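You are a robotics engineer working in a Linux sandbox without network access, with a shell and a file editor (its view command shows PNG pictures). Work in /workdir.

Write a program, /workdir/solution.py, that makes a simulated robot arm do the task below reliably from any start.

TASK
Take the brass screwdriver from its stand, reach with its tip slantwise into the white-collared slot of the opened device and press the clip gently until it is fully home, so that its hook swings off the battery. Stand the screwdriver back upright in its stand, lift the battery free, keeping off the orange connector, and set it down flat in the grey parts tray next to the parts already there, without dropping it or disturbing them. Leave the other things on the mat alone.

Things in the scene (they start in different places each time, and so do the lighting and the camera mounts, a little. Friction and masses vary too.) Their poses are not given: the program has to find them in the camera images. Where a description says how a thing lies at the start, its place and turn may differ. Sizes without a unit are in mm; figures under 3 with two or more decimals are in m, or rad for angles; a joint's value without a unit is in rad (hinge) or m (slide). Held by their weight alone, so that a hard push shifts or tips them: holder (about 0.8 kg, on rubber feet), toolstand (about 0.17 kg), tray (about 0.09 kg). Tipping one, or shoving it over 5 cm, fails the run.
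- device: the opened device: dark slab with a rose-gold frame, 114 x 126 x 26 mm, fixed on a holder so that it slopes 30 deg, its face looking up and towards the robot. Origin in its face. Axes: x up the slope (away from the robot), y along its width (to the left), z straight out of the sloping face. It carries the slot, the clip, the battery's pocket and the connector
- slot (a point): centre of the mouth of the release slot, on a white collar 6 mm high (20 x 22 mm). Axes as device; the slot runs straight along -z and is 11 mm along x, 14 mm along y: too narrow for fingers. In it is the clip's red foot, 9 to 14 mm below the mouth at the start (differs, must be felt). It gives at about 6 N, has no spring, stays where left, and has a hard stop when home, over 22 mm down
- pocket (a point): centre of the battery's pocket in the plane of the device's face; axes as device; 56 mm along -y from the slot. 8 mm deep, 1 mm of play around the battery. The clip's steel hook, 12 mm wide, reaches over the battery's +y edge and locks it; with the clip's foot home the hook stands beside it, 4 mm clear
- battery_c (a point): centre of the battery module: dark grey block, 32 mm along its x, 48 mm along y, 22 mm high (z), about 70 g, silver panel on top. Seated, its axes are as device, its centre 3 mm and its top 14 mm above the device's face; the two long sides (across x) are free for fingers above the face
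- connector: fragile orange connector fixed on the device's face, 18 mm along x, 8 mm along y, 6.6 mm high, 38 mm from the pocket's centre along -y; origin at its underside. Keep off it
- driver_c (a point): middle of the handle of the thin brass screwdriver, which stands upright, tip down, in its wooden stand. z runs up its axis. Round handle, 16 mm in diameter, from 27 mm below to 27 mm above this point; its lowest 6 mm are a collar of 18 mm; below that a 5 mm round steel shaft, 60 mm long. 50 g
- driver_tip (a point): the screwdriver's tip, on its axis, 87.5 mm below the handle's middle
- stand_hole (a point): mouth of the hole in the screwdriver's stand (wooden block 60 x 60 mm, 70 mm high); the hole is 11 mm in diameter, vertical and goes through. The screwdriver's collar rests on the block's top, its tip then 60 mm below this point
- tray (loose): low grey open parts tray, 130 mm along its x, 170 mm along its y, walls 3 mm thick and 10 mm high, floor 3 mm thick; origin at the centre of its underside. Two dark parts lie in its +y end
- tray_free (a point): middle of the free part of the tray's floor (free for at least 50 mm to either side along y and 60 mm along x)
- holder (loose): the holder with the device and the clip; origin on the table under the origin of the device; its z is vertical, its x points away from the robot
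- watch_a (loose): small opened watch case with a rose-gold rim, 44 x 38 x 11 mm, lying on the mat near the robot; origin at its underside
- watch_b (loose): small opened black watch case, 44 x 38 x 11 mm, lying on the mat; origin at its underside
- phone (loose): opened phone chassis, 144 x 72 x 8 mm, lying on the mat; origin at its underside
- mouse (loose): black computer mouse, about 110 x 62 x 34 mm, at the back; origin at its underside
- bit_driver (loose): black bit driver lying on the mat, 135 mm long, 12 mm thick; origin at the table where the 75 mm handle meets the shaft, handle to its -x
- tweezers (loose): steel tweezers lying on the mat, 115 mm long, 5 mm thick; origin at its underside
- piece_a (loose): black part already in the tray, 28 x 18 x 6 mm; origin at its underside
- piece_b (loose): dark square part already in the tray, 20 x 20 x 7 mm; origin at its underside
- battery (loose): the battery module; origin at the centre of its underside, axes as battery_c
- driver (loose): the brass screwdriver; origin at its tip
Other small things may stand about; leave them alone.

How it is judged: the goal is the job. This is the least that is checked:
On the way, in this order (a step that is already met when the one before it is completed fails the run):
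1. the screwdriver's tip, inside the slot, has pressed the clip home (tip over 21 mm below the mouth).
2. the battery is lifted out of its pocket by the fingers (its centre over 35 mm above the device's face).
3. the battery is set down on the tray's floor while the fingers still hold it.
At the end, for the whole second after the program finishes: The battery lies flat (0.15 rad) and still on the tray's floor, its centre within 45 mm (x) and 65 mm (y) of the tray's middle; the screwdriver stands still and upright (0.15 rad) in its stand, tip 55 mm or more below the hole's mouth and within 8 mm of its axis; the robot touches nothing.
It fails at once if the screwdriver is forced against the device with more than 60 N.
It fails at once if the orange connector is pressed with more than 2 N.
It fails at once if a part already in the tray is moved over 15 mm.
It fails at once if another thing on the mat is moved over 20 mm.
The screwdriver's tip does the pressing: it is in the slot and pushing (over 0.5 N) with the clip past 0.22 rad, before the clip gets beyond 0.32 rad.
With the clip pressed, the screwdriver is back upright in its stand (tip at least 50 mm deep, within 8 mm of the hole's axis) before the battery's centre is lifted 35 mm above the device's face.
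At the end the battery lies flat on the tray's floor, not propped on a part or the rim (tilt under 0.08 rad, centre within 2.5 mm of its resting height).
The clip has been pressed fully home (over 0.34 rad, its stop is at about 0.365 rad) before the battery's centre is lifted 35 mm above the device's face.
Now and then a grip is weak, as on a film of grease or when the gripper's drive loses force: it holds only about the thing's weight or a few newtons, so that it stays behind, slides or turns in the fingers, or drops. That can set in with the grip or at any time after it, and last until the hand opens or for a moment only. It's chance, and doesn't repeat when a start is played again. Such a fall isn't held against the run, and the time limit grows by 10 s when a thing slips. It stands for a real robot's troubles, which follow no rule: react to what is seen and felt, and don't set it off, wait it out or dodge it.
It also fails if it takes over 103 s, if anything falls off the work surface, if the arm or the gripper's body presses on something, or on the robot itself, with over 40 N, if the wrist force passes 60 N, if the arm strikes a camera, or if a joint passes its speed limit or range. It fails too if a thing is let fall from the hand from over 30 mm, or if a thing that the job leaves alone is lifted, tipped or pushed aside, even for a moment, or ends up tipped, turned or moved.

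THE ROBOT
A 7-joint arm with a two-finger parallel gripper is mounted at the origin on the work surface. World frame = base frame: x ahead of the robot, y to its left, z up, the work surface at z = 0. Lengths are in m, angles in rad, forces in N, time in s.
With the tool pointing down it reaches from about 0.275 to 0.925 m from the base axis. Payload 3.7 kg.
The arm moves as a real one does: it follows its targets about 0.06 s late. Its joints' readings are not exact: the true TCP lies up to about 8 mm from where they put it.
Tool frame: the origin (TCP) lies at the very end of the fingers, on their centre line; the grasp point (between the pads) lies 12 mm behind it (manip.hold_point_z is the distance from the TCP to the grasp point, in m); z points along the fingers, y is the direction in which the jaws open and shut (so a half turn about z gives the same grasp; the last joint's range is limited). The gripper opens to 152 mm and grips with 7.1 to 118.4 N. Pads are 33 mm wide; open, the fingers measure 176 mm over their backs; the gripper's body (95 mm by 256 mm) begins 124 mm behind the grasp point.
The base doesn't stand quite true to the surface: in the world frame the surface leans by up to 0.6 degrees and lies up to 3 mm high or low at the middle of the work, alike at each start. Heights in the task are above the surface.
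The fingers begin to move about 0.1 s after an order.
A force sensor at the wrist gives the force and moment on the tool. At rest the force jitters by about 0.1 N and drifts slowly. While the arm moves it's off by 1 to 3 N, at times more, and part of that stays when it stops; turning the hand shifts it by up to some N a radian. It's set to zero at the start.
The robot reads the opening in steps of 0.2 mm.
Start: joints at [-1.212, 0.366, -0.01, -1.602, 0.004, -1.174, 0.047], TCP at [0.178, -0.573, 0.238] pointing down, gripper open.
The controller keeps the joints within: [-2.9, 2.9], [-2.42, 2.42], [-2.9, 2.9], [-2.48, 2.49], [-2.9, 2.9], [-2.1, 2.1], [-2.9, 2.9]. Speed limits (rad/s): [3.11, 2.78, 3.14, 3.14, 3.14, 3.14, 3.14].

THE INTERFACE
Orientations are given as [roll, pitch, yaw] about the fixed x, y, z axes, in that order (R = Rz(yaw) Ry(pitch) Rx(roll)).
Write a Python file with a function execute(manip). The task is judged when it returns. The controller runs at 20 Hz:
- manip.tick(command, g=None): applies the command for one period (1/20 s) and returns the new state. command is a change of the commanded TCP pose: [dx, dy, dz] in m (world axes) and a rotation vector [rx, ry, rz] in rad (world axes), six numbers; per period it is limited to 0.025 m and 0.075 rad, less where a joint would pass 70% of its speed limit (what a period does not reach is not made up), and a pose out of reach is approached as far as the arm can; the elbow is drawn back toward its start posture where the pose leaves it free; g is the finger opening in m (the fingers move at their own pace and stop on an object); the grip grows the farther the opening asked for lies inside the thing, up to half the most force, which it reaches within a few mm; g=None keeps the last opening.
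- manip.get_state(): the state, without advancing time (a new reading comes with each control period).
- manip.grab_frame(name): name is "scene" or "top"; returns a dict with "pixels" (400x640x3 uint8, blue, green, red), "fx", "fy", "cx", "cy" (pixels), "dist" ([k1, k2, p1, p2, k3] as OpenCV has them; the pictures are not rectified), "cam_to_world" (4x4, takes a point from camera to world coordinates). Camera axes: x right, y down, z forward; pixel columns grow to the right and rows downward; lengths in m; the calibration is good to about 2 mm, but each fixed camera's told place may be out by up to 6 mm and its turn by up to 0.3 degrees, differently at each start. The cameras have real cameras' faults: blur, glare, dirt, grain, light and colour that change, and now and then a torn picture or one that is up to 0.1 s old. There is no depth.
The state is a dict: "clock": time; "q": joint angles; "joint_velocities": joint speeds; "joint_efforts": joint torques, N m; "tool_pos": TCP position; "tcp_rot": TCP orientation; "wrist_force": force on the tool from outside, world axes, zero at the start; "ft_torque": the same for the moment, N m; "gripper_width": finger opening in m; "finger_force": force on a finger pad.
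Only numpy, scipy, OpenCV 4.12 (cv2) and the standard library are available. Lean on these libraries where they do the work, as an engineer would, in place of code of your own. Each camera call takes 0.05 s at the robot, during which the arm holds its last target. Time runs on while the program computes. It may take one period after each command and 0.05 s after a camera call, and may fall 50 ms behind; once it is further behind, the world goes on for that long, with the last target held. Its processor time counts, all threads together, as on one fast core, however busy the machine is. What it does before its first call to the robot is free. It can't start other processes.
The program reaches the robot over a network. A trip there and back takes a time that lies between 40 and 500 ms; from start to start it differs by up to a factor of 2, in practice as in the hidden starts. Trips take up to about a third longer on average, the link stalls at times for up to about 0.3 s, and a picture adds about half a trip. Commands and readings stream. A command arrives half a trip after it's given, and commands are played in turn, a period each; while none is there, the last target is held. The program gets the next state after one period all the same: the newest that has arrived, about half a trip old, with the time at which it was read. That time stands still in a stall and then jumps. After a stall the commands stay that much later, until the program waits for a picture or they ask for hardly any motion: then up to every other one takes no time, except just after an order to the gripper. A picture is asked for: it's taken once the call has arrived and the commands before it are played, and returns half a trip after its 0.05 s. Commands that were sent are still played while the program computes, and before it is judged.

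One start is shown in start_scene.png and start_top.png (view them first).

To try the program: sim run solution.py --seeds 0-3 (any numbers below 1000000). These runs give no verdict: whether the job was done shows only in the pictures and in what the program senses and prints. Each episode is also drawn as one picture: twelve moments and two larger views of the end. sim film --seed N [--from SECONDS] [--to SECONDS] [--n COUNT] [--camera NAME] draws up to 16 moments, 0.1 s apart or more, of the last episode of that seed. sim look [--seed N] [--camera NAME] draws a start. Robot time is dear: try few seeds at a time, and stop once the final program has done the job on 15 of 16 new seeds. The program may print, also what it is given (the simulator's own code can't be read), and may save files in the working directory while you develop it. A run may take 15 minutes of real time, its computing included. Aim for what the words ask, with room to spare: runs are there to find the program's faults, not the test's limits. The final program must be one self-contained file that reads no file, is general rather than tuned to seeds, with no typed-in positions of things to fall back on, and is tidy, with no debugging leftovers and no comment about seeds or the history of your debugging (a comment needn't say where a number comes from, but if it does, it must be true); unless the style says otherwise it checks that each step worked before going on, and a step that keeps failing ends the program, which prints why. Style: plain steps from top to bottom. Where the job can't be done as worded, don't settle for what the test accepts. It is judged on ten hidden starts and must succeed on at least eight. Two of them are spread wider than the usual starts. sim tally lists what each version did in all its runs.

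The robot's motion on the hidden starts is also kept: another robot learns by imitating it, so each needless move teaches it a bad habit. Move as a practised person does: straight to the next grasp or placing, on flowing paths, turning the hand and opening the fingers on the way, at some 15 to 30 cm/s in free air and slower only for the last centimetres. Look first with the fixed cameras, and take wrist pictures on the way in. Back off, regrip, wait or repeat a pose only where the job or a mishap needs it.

View /workdir/start_scene.png

View /workdir/start_top.png

```bash
cd /workdir; ls -la; sim --help; sim run --help; sim look --help; sim film --help; nproc; python3 -c "import cv2,scipy,numpy;print(cv2.__version__,scipy.__version__,numpy.__version__)"; python3 -c "import matplotlib"
```

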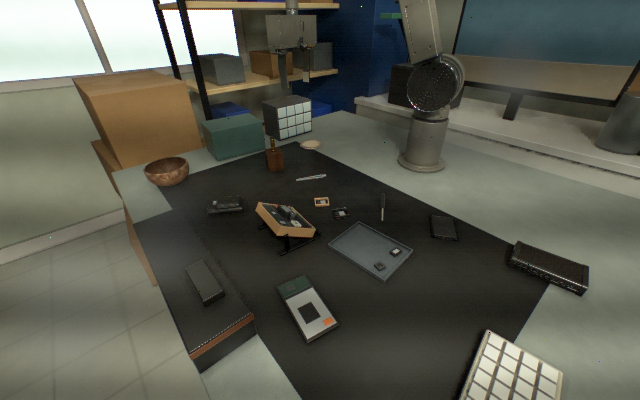

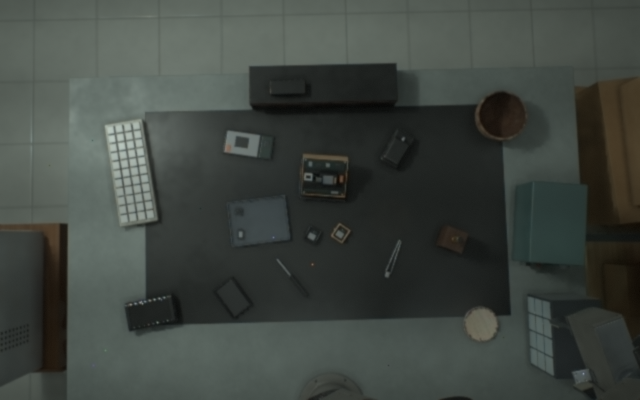

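```text
total 560
drwxr-xr-x  3 agent agent   4096 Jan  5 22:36 .
drwxr-xr-x 23 root  root    4096 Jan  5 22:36 ..
drwxr-xr-x  2 agent agent   4096 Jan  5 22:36 pics
-rw-r--r--  1 agent agent 342250 Jan  1  1970 start_scene.png
-rw-r--r--  1 agent agent 213067 Jan  1  1970 start_top.png
usage: sim [-h] {run,look,film,tally} ...

positional arguments:
  {run,look,film,tally}

options:
  -h, --help            show this help message and exit
usage: sim run [-h] [--seeds SEEDS] [--film] program

positional arguments:
  program

options:
  -h, --help     show this help message and exit
  --seeds SEEDS
  --film
usage: sim look [-h] [--seed SEED] [--camera CAMERA]

options:
  -h, --help       show this help message and exit
  --seed SEED
  --camera CAMERA
usage: sim film [-h] [--seed SEED] [--from START] [--to STOP] [--n N]
                [--camera CAMERA]

options:
  -h, --help       show this help message and exit
  --seed SEED
  --from START
  --to STOP
  --n N
  --camera CAMERA
4
4.12.0 1.16.1 2.3.5
Traceback (most recent call last):
  File "<string>", line 1, in <module>
    import matplotlib
ModuleNotFoundError: No module named 'matplotlib'
```

```bash
cd /workdir; sim look --seed 1; sim look --seed 2 --camera top; ls -la pics; sim tally
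python3 -c "
import cv2,numpy as np
a=cv2.imread('start_top.png');b=cv2.imread('start_scene.png')
f=lambda i:(255*(cv2.resize(i,None,fx=8,fy=8,interpolation=cv2.INTER_CUBIC)/255.)**.6).astype('uint8')
cv2.imwrite('z.png',np.vstack([np.hstack([f(a[140:215,285:365]),f(b[185:260,245:325])]),np.hstack([f(a[200:275,410:490]),f(b[115:190,235:315])])]))"
```

View /workdir/z.png

```text
picture: /workdir/pics/look_1.png
picture: /workdir/pics/look_2.png
total 628
drwxr-xr-x 2 agent agent   4096 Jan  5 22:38 .
drwxr-xr-x 3 agent agent   4096 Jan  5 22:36 ..
-rw-r--r-- 1 agent agent 305695 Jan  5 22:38 look_1.png
-rw-r--r-- 1 agent agent 326547 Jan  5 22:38 look_2.png
no runs yet
```

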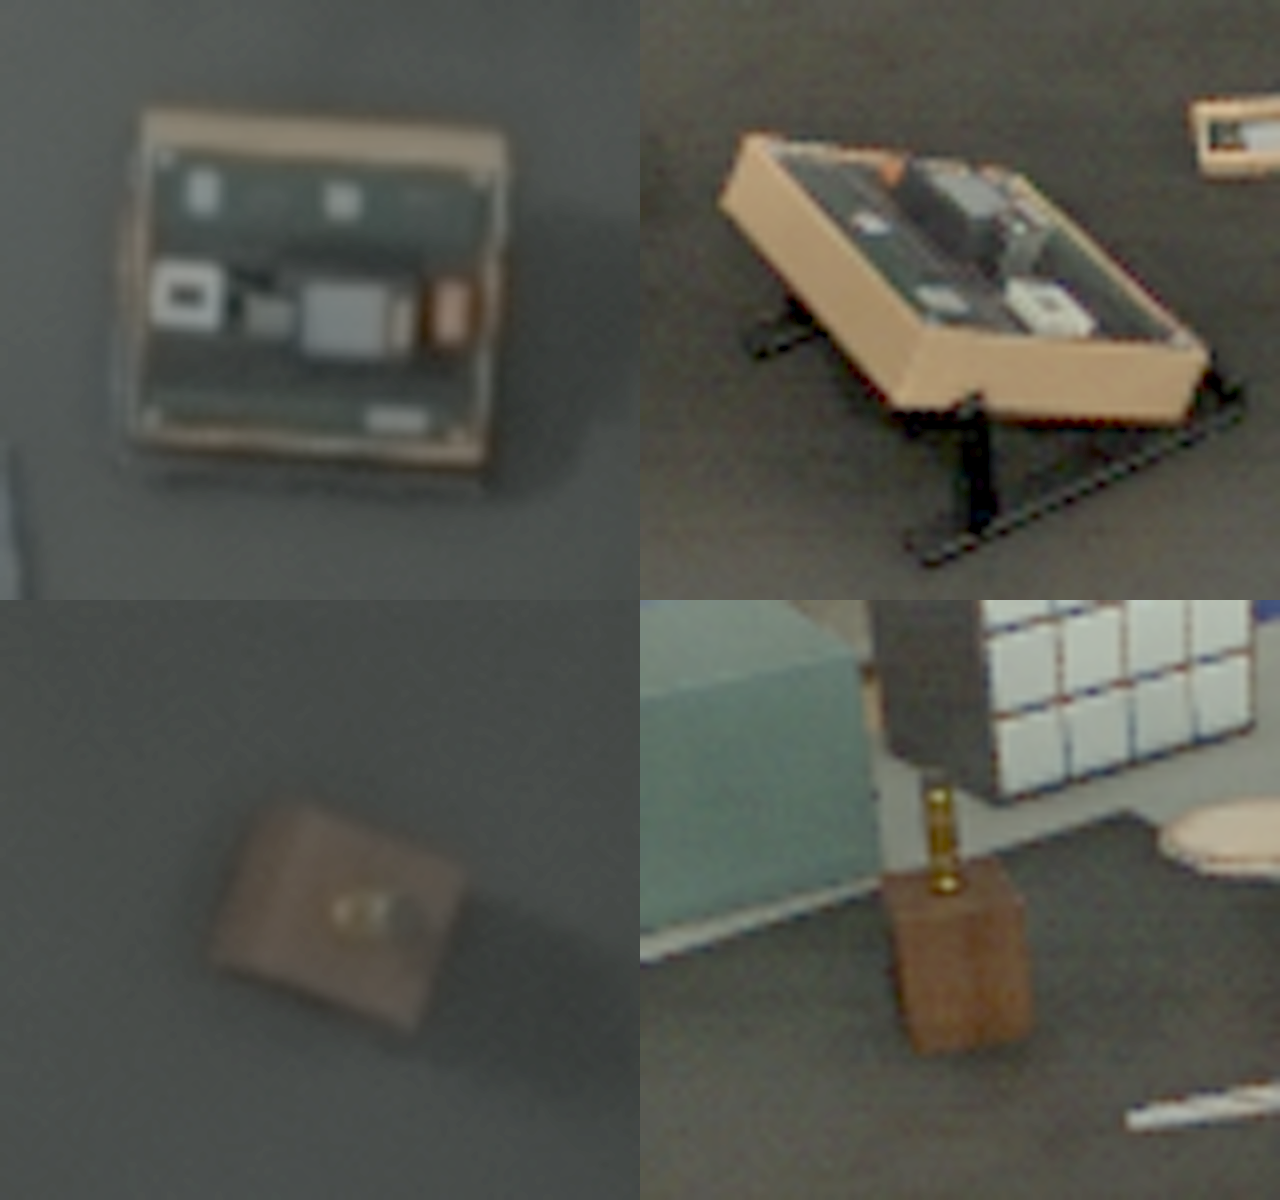

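```bash
cd /workdir; mkdir -p data; cat > cap.py <<'E'
import pickle,os,time,numpy as np
def execute(manip):
    fr={'top':[],'scene':[]}
    s0=manip.get_state()
    for i in range(3):
        for n in fr: fr[n].append(manip.grab_frame(n))
    s=manip.tick([0]*6)
    k='%08d'%(abs(hash(fr['top'][0]['cam_to_world'][0][3]))%10**8)
    print('KEY',k,s0['clock'],s['clock'])
    pickle.dump((fr,s,manip.hold_point_z),open('data/c_%s.pkl'%k,'wb'))
E
time sim run cap.py --seeds 0-11 | tee cap.log; ls data; python3 -c "
import pickle,glob,numpy as np
np.set_printoptions(precision=4,suppress=True)
for f in glob.glob('data/c_*')[:2]:
  fr,s,h=pickle.load(open(f,'rb'));print(s,h)
  for n in fr: print({k:v for k,v in fr[n][0].items() if k!='pixels'})
"
```

View /workdir/pics/look_1.png

```text
seed 0: ran (3.73 s)
  peaks (forces smoothed over 0.04 s; joint_speed as a share of its limit): {'wrist_N': 0.04, 'joint_speed': 0.0}
  printed:
    KEY 65910016 0.0 2.2167
seed 1: ran (4.73 s)
  peaks (forces smoothed over 0.04 s; joint_speed as a share of its limit): {'wrist_N': 0.04, 'joint_speed': 0.0}
  printed:
    KEY 47213952 0.0 3.0667
seed 2: ran (4.74 s)
  peaks (forces smoothed over 0.04 s; joint_speed as a share of its limit): {'wrist_N': 0.04, 'joint_speed': 0.0}
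  printed:
    KEY 44659840 0.0 3.1167
seed 3: ran (4.16 s)
  peaks (forces smoothed over 0.04 s; joint_speed as a share of its limit): {'wrist_N': 0.04, 'joint_speed': 0.0}
  printed:
    KEY 46089728 0.0 2.5333
seed 4: ran (4.95 s)
  peaks (forces smoothed over 0.04 s; joint_speed as a share of its limit): {'wrist_N': 0.04, 'joint_speed': 0.0}
  printed:
    KEY 89569920 0.0 3.2417
seed 5: ran (3.91 s)
  peaks (forces smoothed over 0.04 s; joint_speed as a share of its limit): {'wrist_N': 0.04, 'joint_speed': 0.0}
  printed:
    KEY 06729984 0.0 2.3833
seed 6: ran (4.22 s)
  peaks (forces smoothed over 0.04 s; joint_speed as a share of its limit): {'wrist_N': 0.04, 'joint_speed': 0.0}
  printed:
    KEY 51741696 0.0 2.625
seed 7: ran (5.1 s)
  peaks (forces smoothed over 0.04 s; joint_speed as a share of its limit): {'wrist_N': 0.04, 'joint_speed': 0.0}
  printed:
    KEY 86655488 0.0 3.375
seed 8: ran (4.43 s)
  peaks (forces smoothed over 0.04 s; joint_speed as a share of its limit): {'wrist_N': 0.04, 'joint_speed': 0.0}
  printed:
    KEY 81300480 0.0 2.8
seed 9: ran (5.79 s)
  peaks (forces smoothed over 0.04 s; joint_speed as a share of its limit): {'wrist_N': 0.04, 'joint_speed': 0.0}
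  printed:
    KEY 10491136 0.0 3.9917
seed 10: ran (4.03 s)
  peaks (forces smoothed over 0.04 s; joint_speed as a share of its limit): {'wrist_N': 0.04, 'joint_speed': 0.0}
  printed:
    KEY 69444224 0.0 2.4833
seed 11: ran (5.47 s)
  peaks (forces smoothed over 0.04 s; joint_speed as a share of its limit): {'wrist_N': 0.04, 'joint_speed': 0.0}
  printed:
    KEY 56229504 0.0 3.6417
seed 0 drawn, picture: /workdir/pics/film_12_0.png
seed 1 drawn, picture: /workdir/pics/film_12_1.png
seed 2 drawn, picture: /workdir/pics/film_12_2.png
seed 3 drawn, picture: /workdir/pics/film_12_3.png
seed 4 drawn, picture: /workdir/pics/film_12_4.png
seed 5 drawn, picture: /workdir/pics/film_12_5.png
seed 6 drawn, picture: /workdir/pics/film_12_6.png
seed 7 drawn, picture: /workdir/pics/film_12_7.png
seed 8 drawn, picture: /workdir/pics/film_12_8.png
seed 9 drawn, picture: /workdir/pics/film_12_9.png
seed 10 drawn, picture: /workdir/pics/film_12_10.png
seed 11 drawn, picture: /workdir/pics/film_12_11.png
12 run
c_06729984.pkl
c_10491136.pkl
c_44659840.pkl
c_46089728.pkl
c_47213952.pkl
c_51741696.pkl
c_56229504.pkl
c_65910016.pkl
c_69444224.pkl
c_81300480.pkl
c_86655488.pkl
c_89569920.pkl
{'clock': 2.4833, 'q': array([-1.2122,  0.3669, -0.01  , -1.6026,  0.004 , -1.1737,  0.0468]), 'joint_velocities': array([-0.0006, -0.0011, -0.0019,  0.0004,  0.0001, -0.    ,  0.0011]), 'joint_efforts': array([  0.2344, -49.5593,  -2.1706,  32.5509,  -1.049 ,  -0.0015,
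        -0.0246]), 'tool_pos': array([ 0.1777, -0.5726,  0.2378]), 'tcp_rot': array([-3.1416,  0.0015, -1.2699]), 'wrist_force': array([ 0.1473, -0.042 , -0.0802]), 'ft_torque': array([-0.0171, -0.0064,  0.0075]), 'finger_force': 0.0, 'gripper_width': 0.15246} 0.0115
{'fx': 539.6, 'fy': 539.6, 'cx': 319.5, 'cy': 199.5, 'dist': array([0., 0., 0., 0., 0.]), 'cam_to_world': array([[ 0.0244, -0.9988,  0.0429,  0.4929],
       [-0.9997, -0.0247, -0.0075,  0.0214],
       [ 0.0086, -0.0427, -0.9991,  1.5794],
       [ 0.    ,  0.    ,  0.    ,  1.    ]])}
{'fx': 274.59259259259255, 'fy': 274.59259259259255, 'cx': 319.5, 'cy': 199.5, 'dist': array([-0.0091,  0.0116,  0.    ,  0.    ,  0.    ]), 'cam_to_world': array([[-0.8081,  0.3406, -0.4806,  0.955 ],
       [ 0.589 ,  0.4679, -0.6589,  0.5287],
       [ 0.0004, -0.8155, -0.5787,  0.5041],
       [ 0.    ,  0.    ,  0.    ,  1.    ]])}
{'clock': 2.625, 'q': array([-1.2122,  0.3668, -0.01  , -1.6026,  0.004 , -1.1737,  0.0468]), 'joint_velocities': array([-0.0017,  0.0013, -0.0004,  0.0006, -0.0006, -0.0013, -0.001 ]), 'joint_efforts': array([  0.24  , -49.5994,  -2.1903,  32.4953,  -1.1268,  -0.0041,
        -0.0181]), 'tool_pos': array([ 0.1777, -0.5726,  0.2378]), 'tcp_rot': array([-3.1415,  0.0015, -1.2699]), 'wrist_force': array([0.1761, 0.0178, 0.0382]), 'ft_torque': array([-0.0073,  0.0113, -0.0034]), 'finger_force': 0.0, 'gripper_width': 0.15246} 0.0115
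{'fx': 539.6, 'fy': 539.6, 'cx': 319.5, 'cy': 199.5, 'dist': array([0., 0., 0., 0., 0.]), 'cam_to_world': array([[ 0.0127, -0.998 ,  0.0614,  0.4931],
       [-0.9999, -0.0131, -0.0058,  0.0169],
       [ 0.0066, -0.0613, -0.9981,  1.5626],
       [ 0.    ,  0.    ,  0.    ,  1.    ]])}
{'fx': 274.59259259259255, 'fy': 274.59259259259255, 'cx': 319.5, 'cy': 199.5, 'dist': array([-0.0091,  0.0116,  0.    ,  0.    ,  0.    ]), 'cam_to_world': array([[-0.7852,  0.3555, -0.507 ,  0.9535],
       [ 0.6192,  0.4529, -0.6415,  0.5181],
       [ 0.0016, -0.8176, -0.5758,  0.5126],
       [ 0.    ,  0.    ,  0.    ,  1.    ]])}

real	0m33.591s
user	0m0.028s
sys	0m0.015s
```

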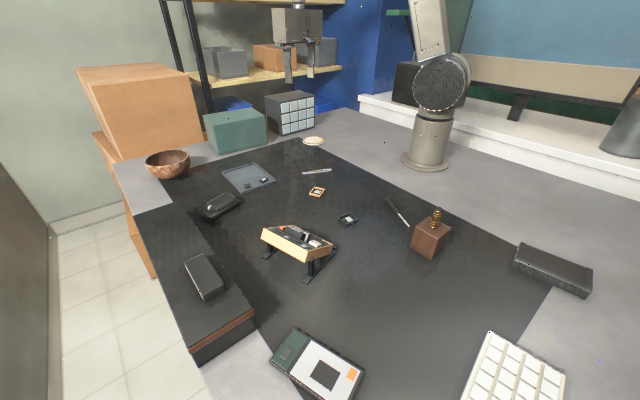

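```bash
cd /workdir; i=0; for k in $(grep KEY cap.log | awk '{print $2}'); do mv data/c_$k.pkl data/s$i.pkl; i=$((i+1)); done
python3 -c "
import pickle,numpy as np,cv2
D=[pickle.load(open('data/s%d.pkl'%i,'rb'))[0] for i in range(12)]
for n in ['top','scene']:
  I=[d[n][0]['pixels'] for d in D]
  cv2.imwrite(n+'_all.png',np.vstack([np.hstack(I[i:i+3]) for i in range(0,12,3)]))
"
```

View /workdir/top_all.png

View /workdir/scene_all.png

View /workdir/pics/film_12_0.png

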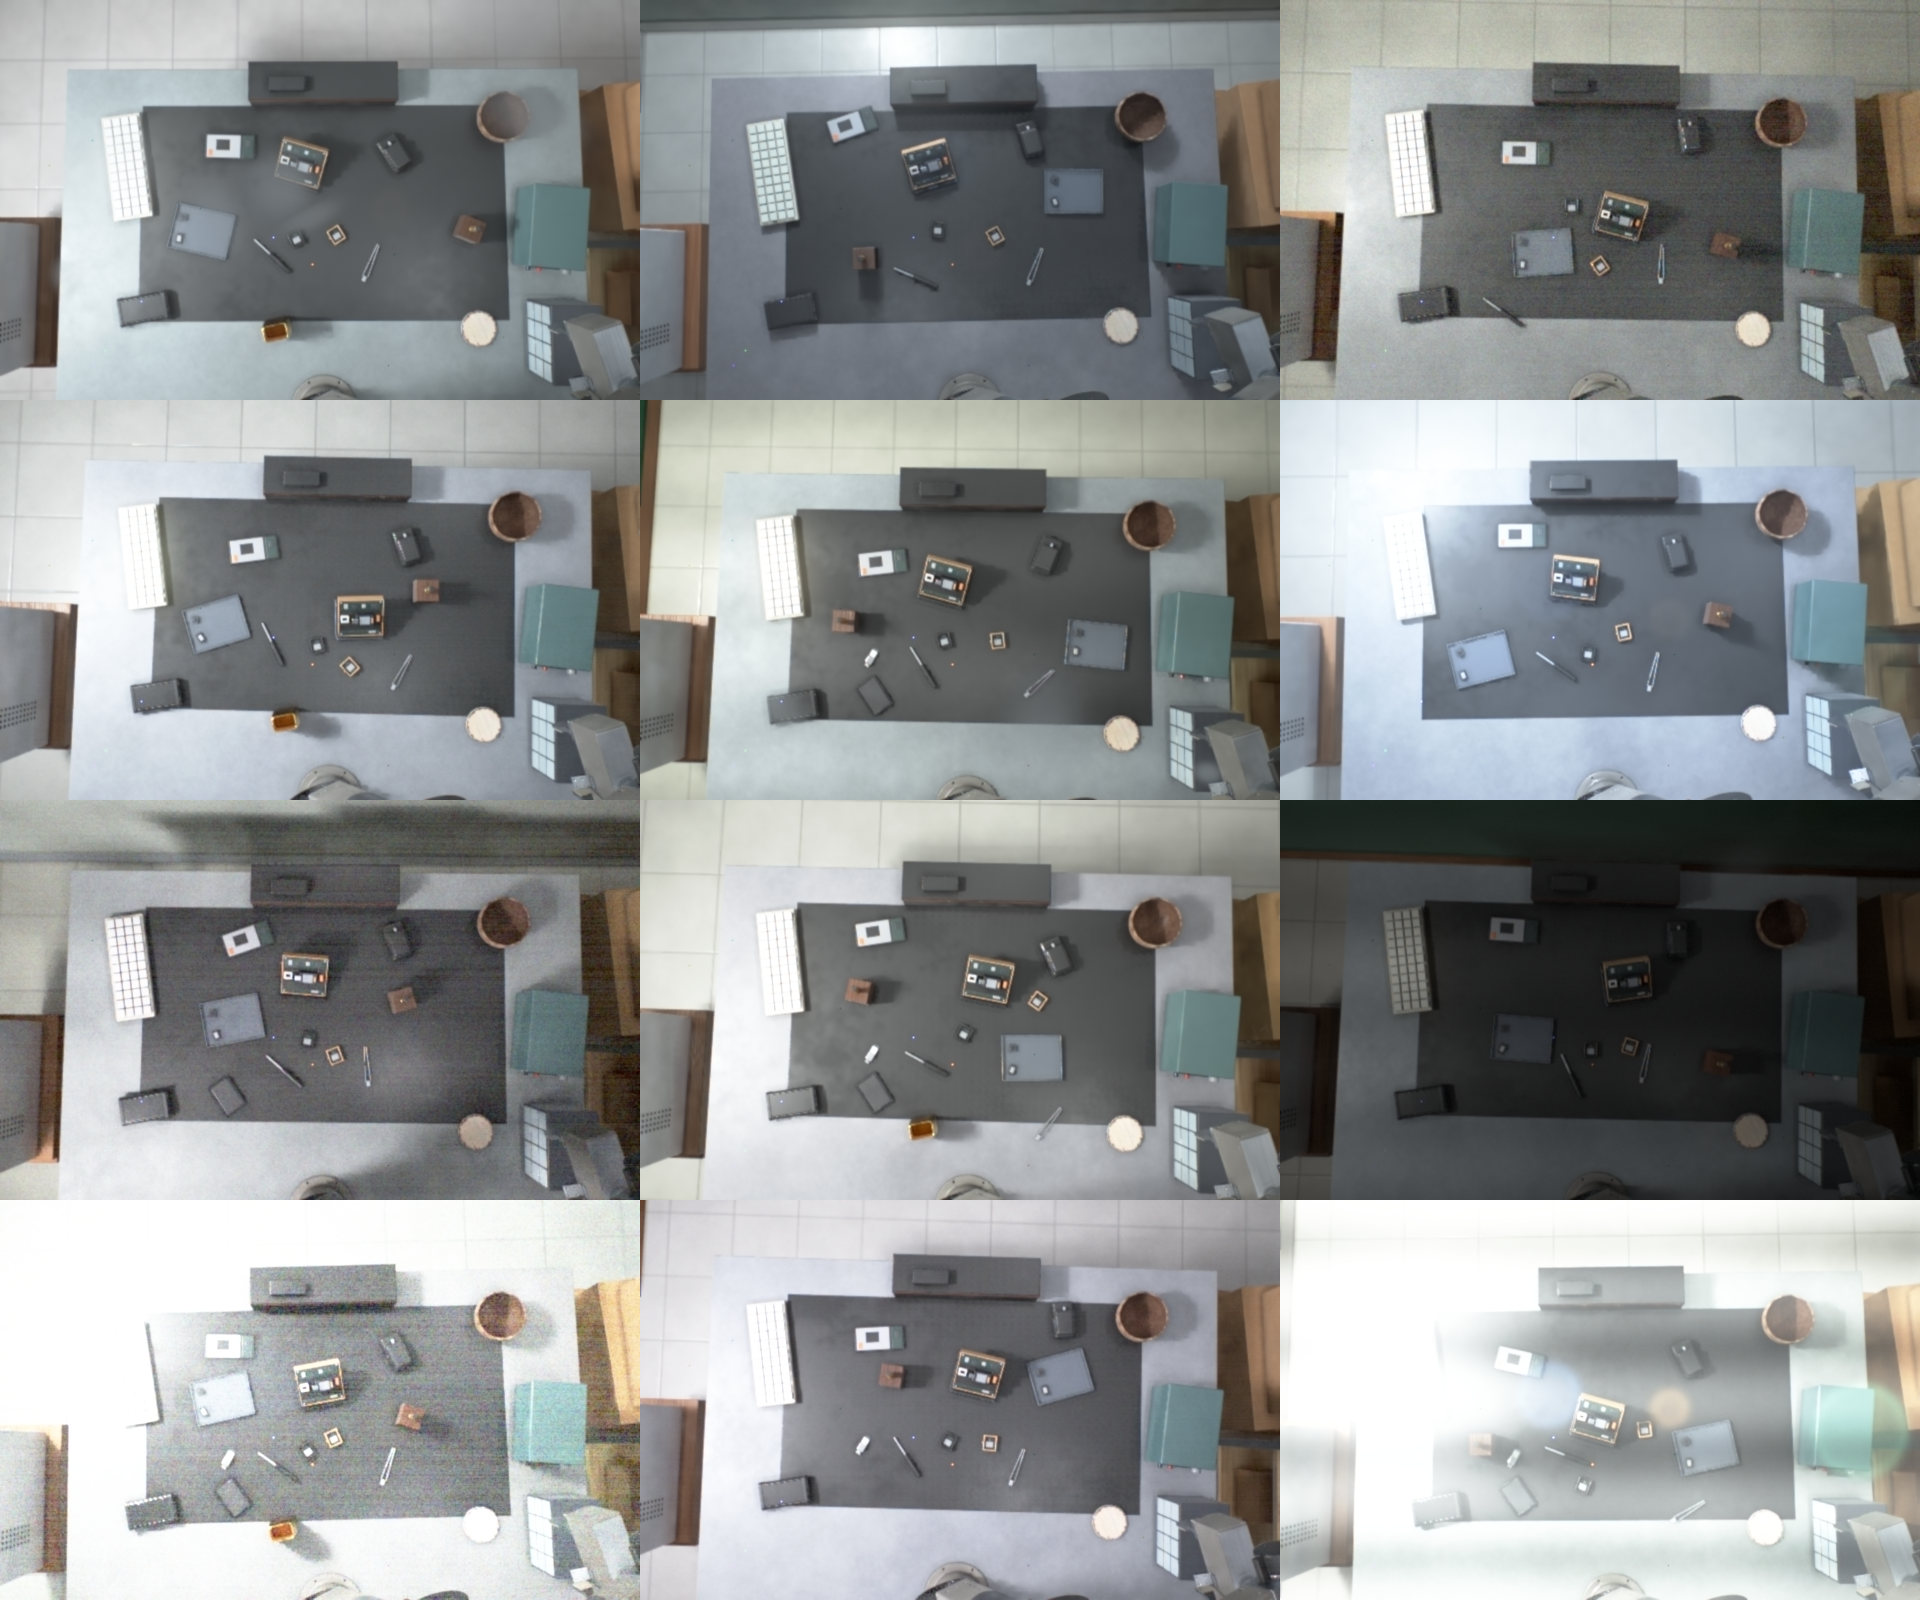

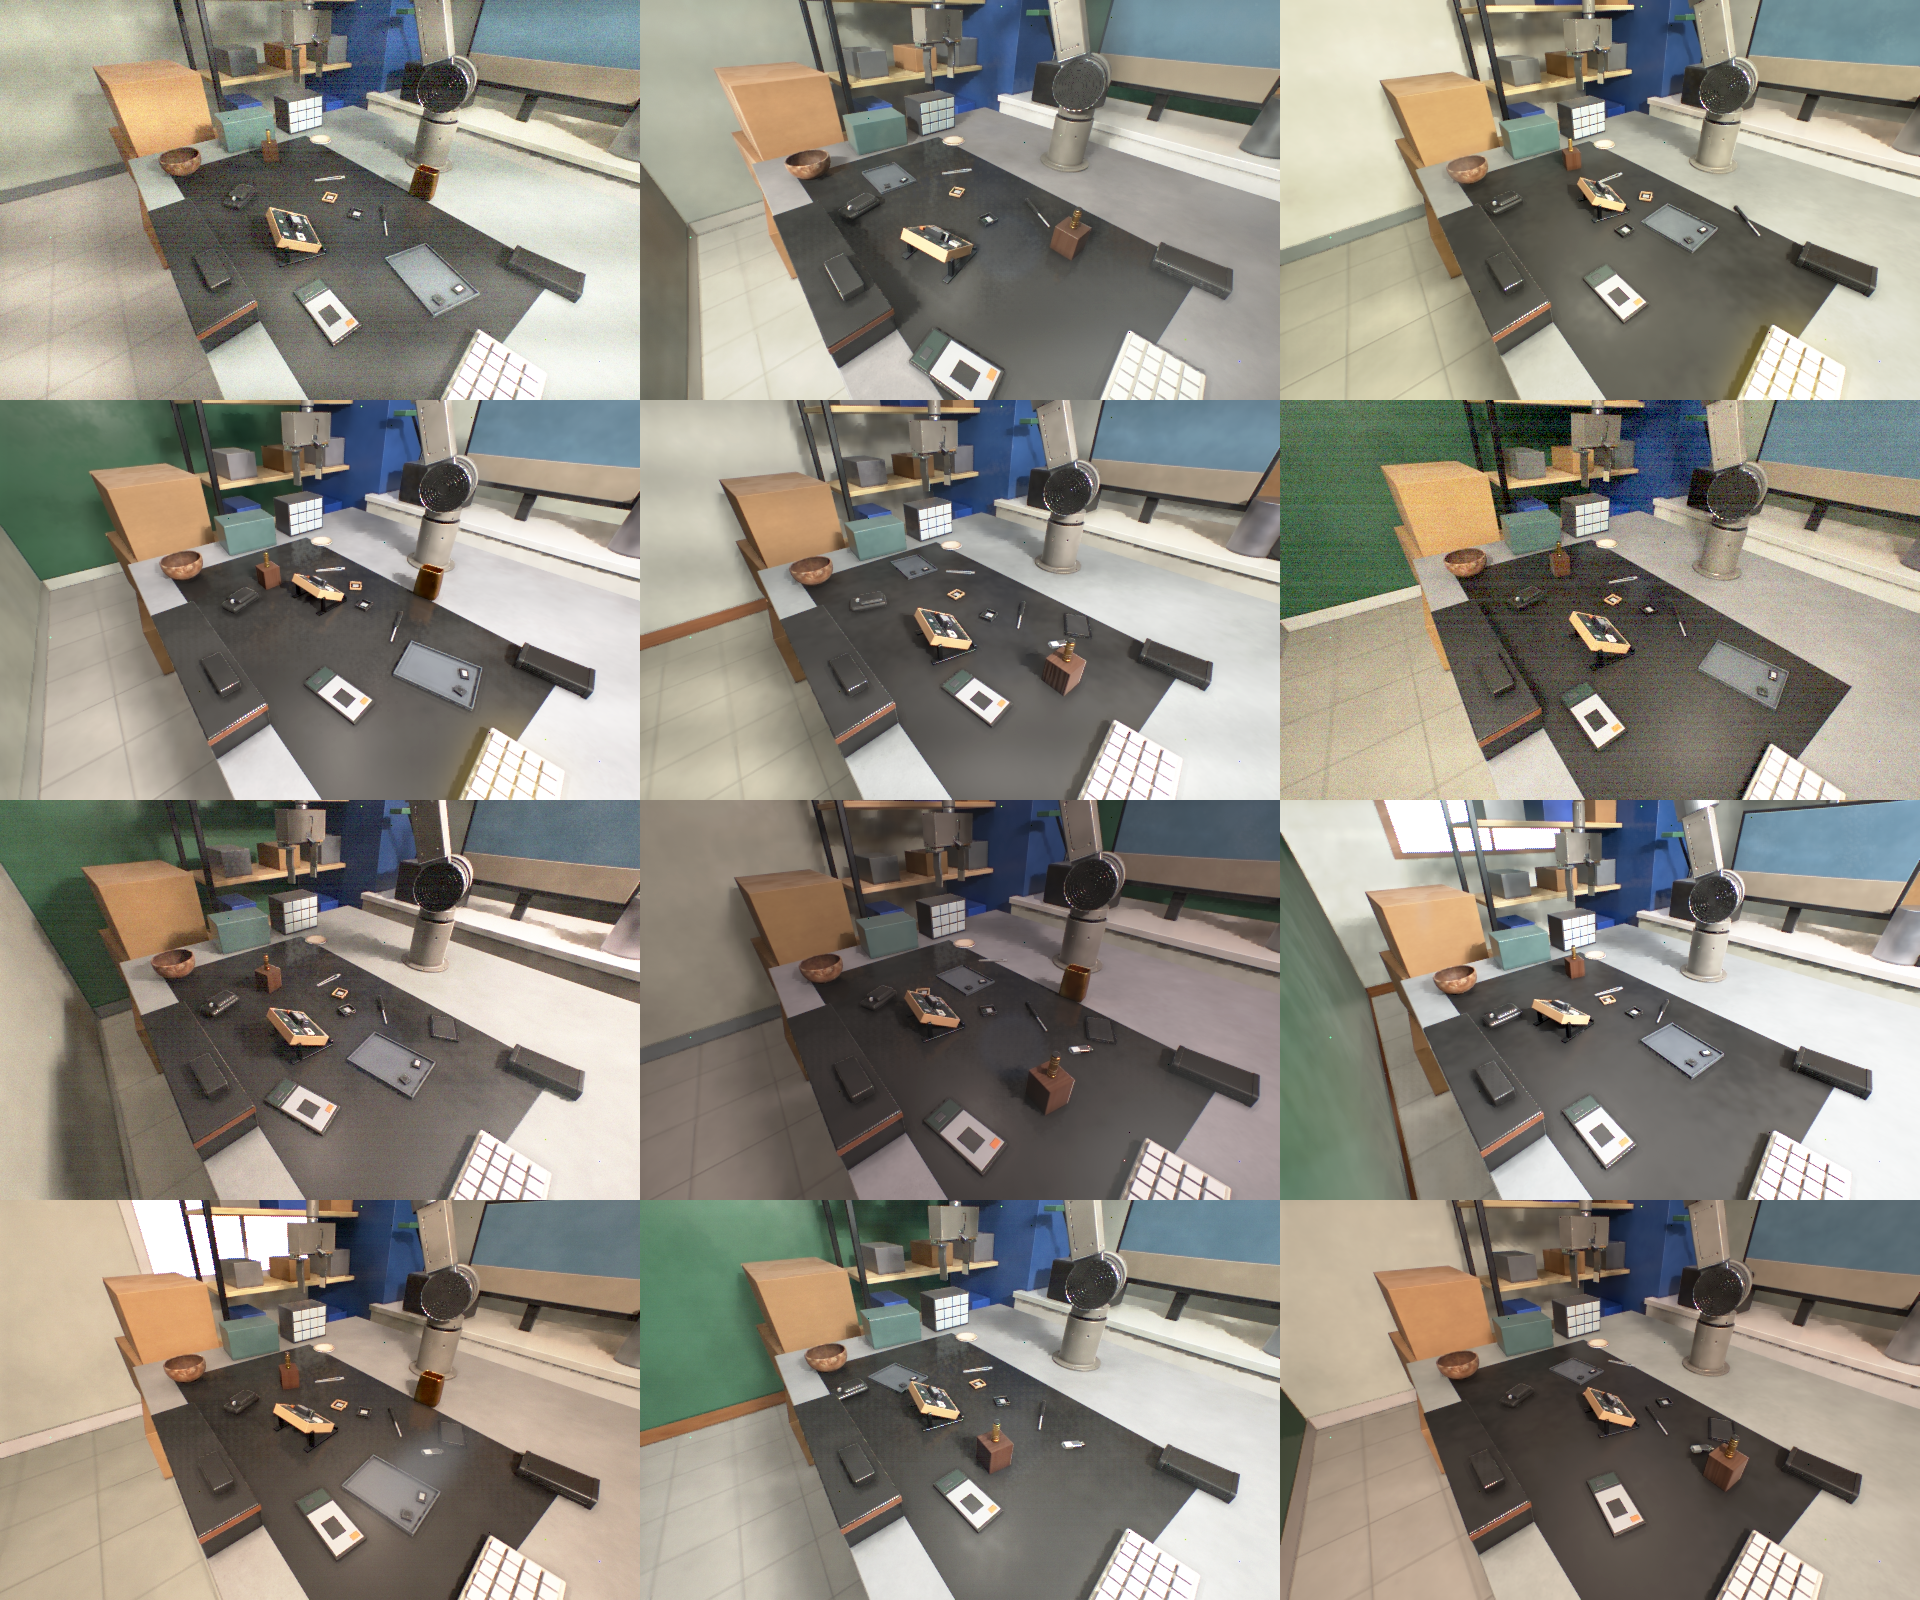

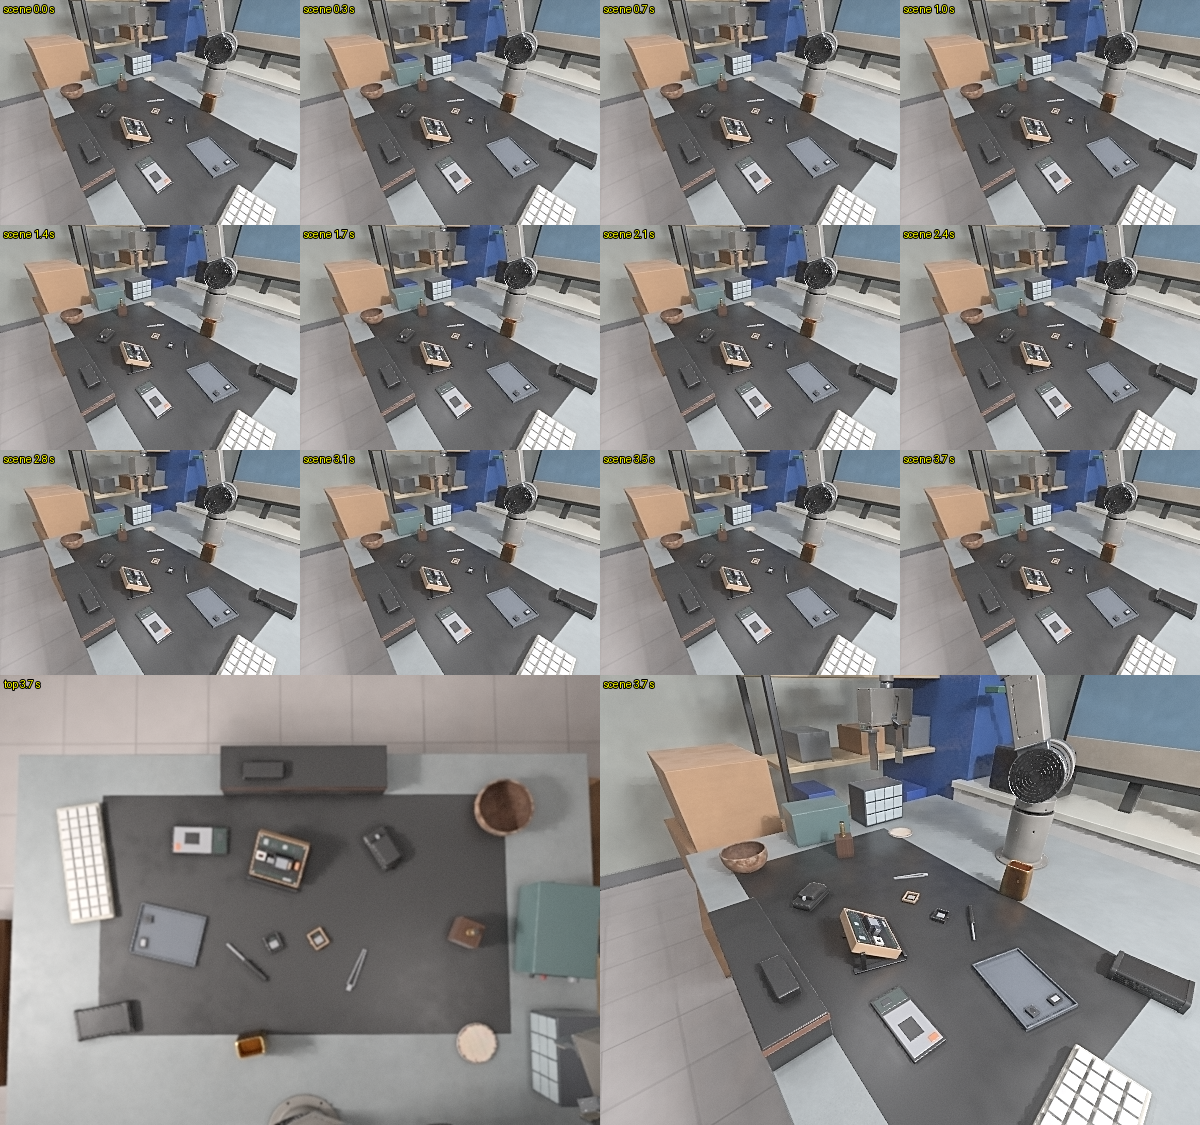

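```bash
cd /workdir; cat > crop.py <<'E'
import pickle,numpy as np,cv2
D=[pickle.load(open('data/s%d.pkl'%i,'rb'))[0] for i in range(12)]
def c(i,n,u,v,r=40,k=6):
    im=np.mean([f['pixels'] for f in D[i][n]],0).astype('f4')
    return cv2.resize(im[v-r:v+r,u-r:u+r],None,fx=k,fy=k,interpolation=cv2.INTER_CUBIC)
cv2.imwrite('z.png',np.vstack([np.hstack([c(3,'top',360,217),c(7,'top',349,180),c(4,'scene',303,232),c(1,'scene',297,250)]),
np.hstack([c(7,'top',392,257),c(3,'scene',440,275),c(4,'scene',425,268),c(4,'top',204,221)]),
np.hstack([c(11,'top',200,245),c(11,'top',317,220),c(9,'top',319,183),c(5,'scene',280,160)])]))
for i in range(12):
  for n in D[i]:
    g=[f['pixels'].astype('f4').mean(2) for f in D[i][n]]
    print(i,n,[round(float(x.mean()),1) for x in g],[np.round(cv2.phaseCorrelate(g[0],x)[0],2) for x in g[1:]],round(float((g[0]-g[1]).std()),1))
E
python3 crop.py
```

View /workdir/z.png

```text
0 top [140.4, 141.7, 148.7] [array([-0.,  0.]), array([-0.,  0.])] 0.6
0 scene [150.0, 150.2, 151.4] [array([ 0.  , -0.03]), array([ 0.  , -0.02])] 14.7
1 top [109.4, 108.1, 105.8] [array([-0.  , -0.01]), array([-0.01, -0.  ])] 0.7
1 scene [136.2, 136.2, 136.2] [array([-0.,  0.]), array([-0.,  0.])] 4.9
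2 top [128.9, 118.0, 126.4] [array([ 0.01, -0.  ]), array([0.01, 0.  ])] 6.7
2 scene [152.0, 152.1, 151.6] [array([-0., -0.]), array([ 0., -0.])] 4.0
3 top [151.3, 145.4, 144.8] [array([0.01, 0.  ]), array([0.  , 0.01])] 2.4
3 scene [136.7, 137.9, 136.6] [array([-0., -0.]), array([-0.,  0.])] 3.6
4 top [138.5, 147.2, 148.5] [array([0.01, 0.01]), array([0.01, 0.01])] 8.9
4 scene [143.3, 142.6, 142.5] [array([-0.,  0.]), array([-0.,  0.])] 7.7
5 top [171.5, 168.9, 181.7] [array([-0., -0.]), array([0.  , 0.01])] 0.9
5 scene [128.2, 129.0, 128.3] [array([0.01, 0.01]), array([0.01, 0.  ])] 11.6
6 top [123.5, 134.2, 123.1] [array([-0.02, -0.01]), array([-0.  , -0.01])] 7.6
6 scene [122.7, 122.8, 123.0] [array([-0., -0.]), array([-0.02, -0.  ])] 4.9
7 top [150.8, 147.5, 153.4] [array([ 0., -0.]), array([ 0.01, -0.  ])] 1.6
7 scene [95.0, 95.0, 94.9] [array([0., 0.]), array([ 0., -0.])] 0.5
8 top [41.6, 41.1, 44.3] [array([0.01, 0.  ]), array([0.02, 0.02])] 2.5
8 scene [147.8, 148.5, 147.9] [array([ 0., -0.]), array([ 0., -0.])] 0.4
9 top [207.0, 204.3, 195.5] [array([-0.02, -0.  ]), array([-0.03, -0.01])] 6.8
9 scene [138.3, 138.5, 138.9] [array([0., 0.]), array([0.  , 0.01])] 1.8
10 top [156.4, 150.1, 156.4] [array([ 0.  , -0.01]), array([-0.01, -0.  ])] 2.2
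10 scene [137.0, 137.1, 137.0] [array([0.01, 0.  ]), array([0.01, 0.  ])] 1.7
11 top [215.2, 218.5, 215.1] [array([-0.05,  0.03]), array([-0.01,  0.  ])] 21.8
11 scene [123.3, 123.6, 122.6] [array([-0.,  0.]), array([0., 0.])] 0.4
[ WARN:0@0.264] global loadsave.cpp:1063 imwrite_ Unsupported depth image for selected encoder is fallbacked to CV_8U.
```

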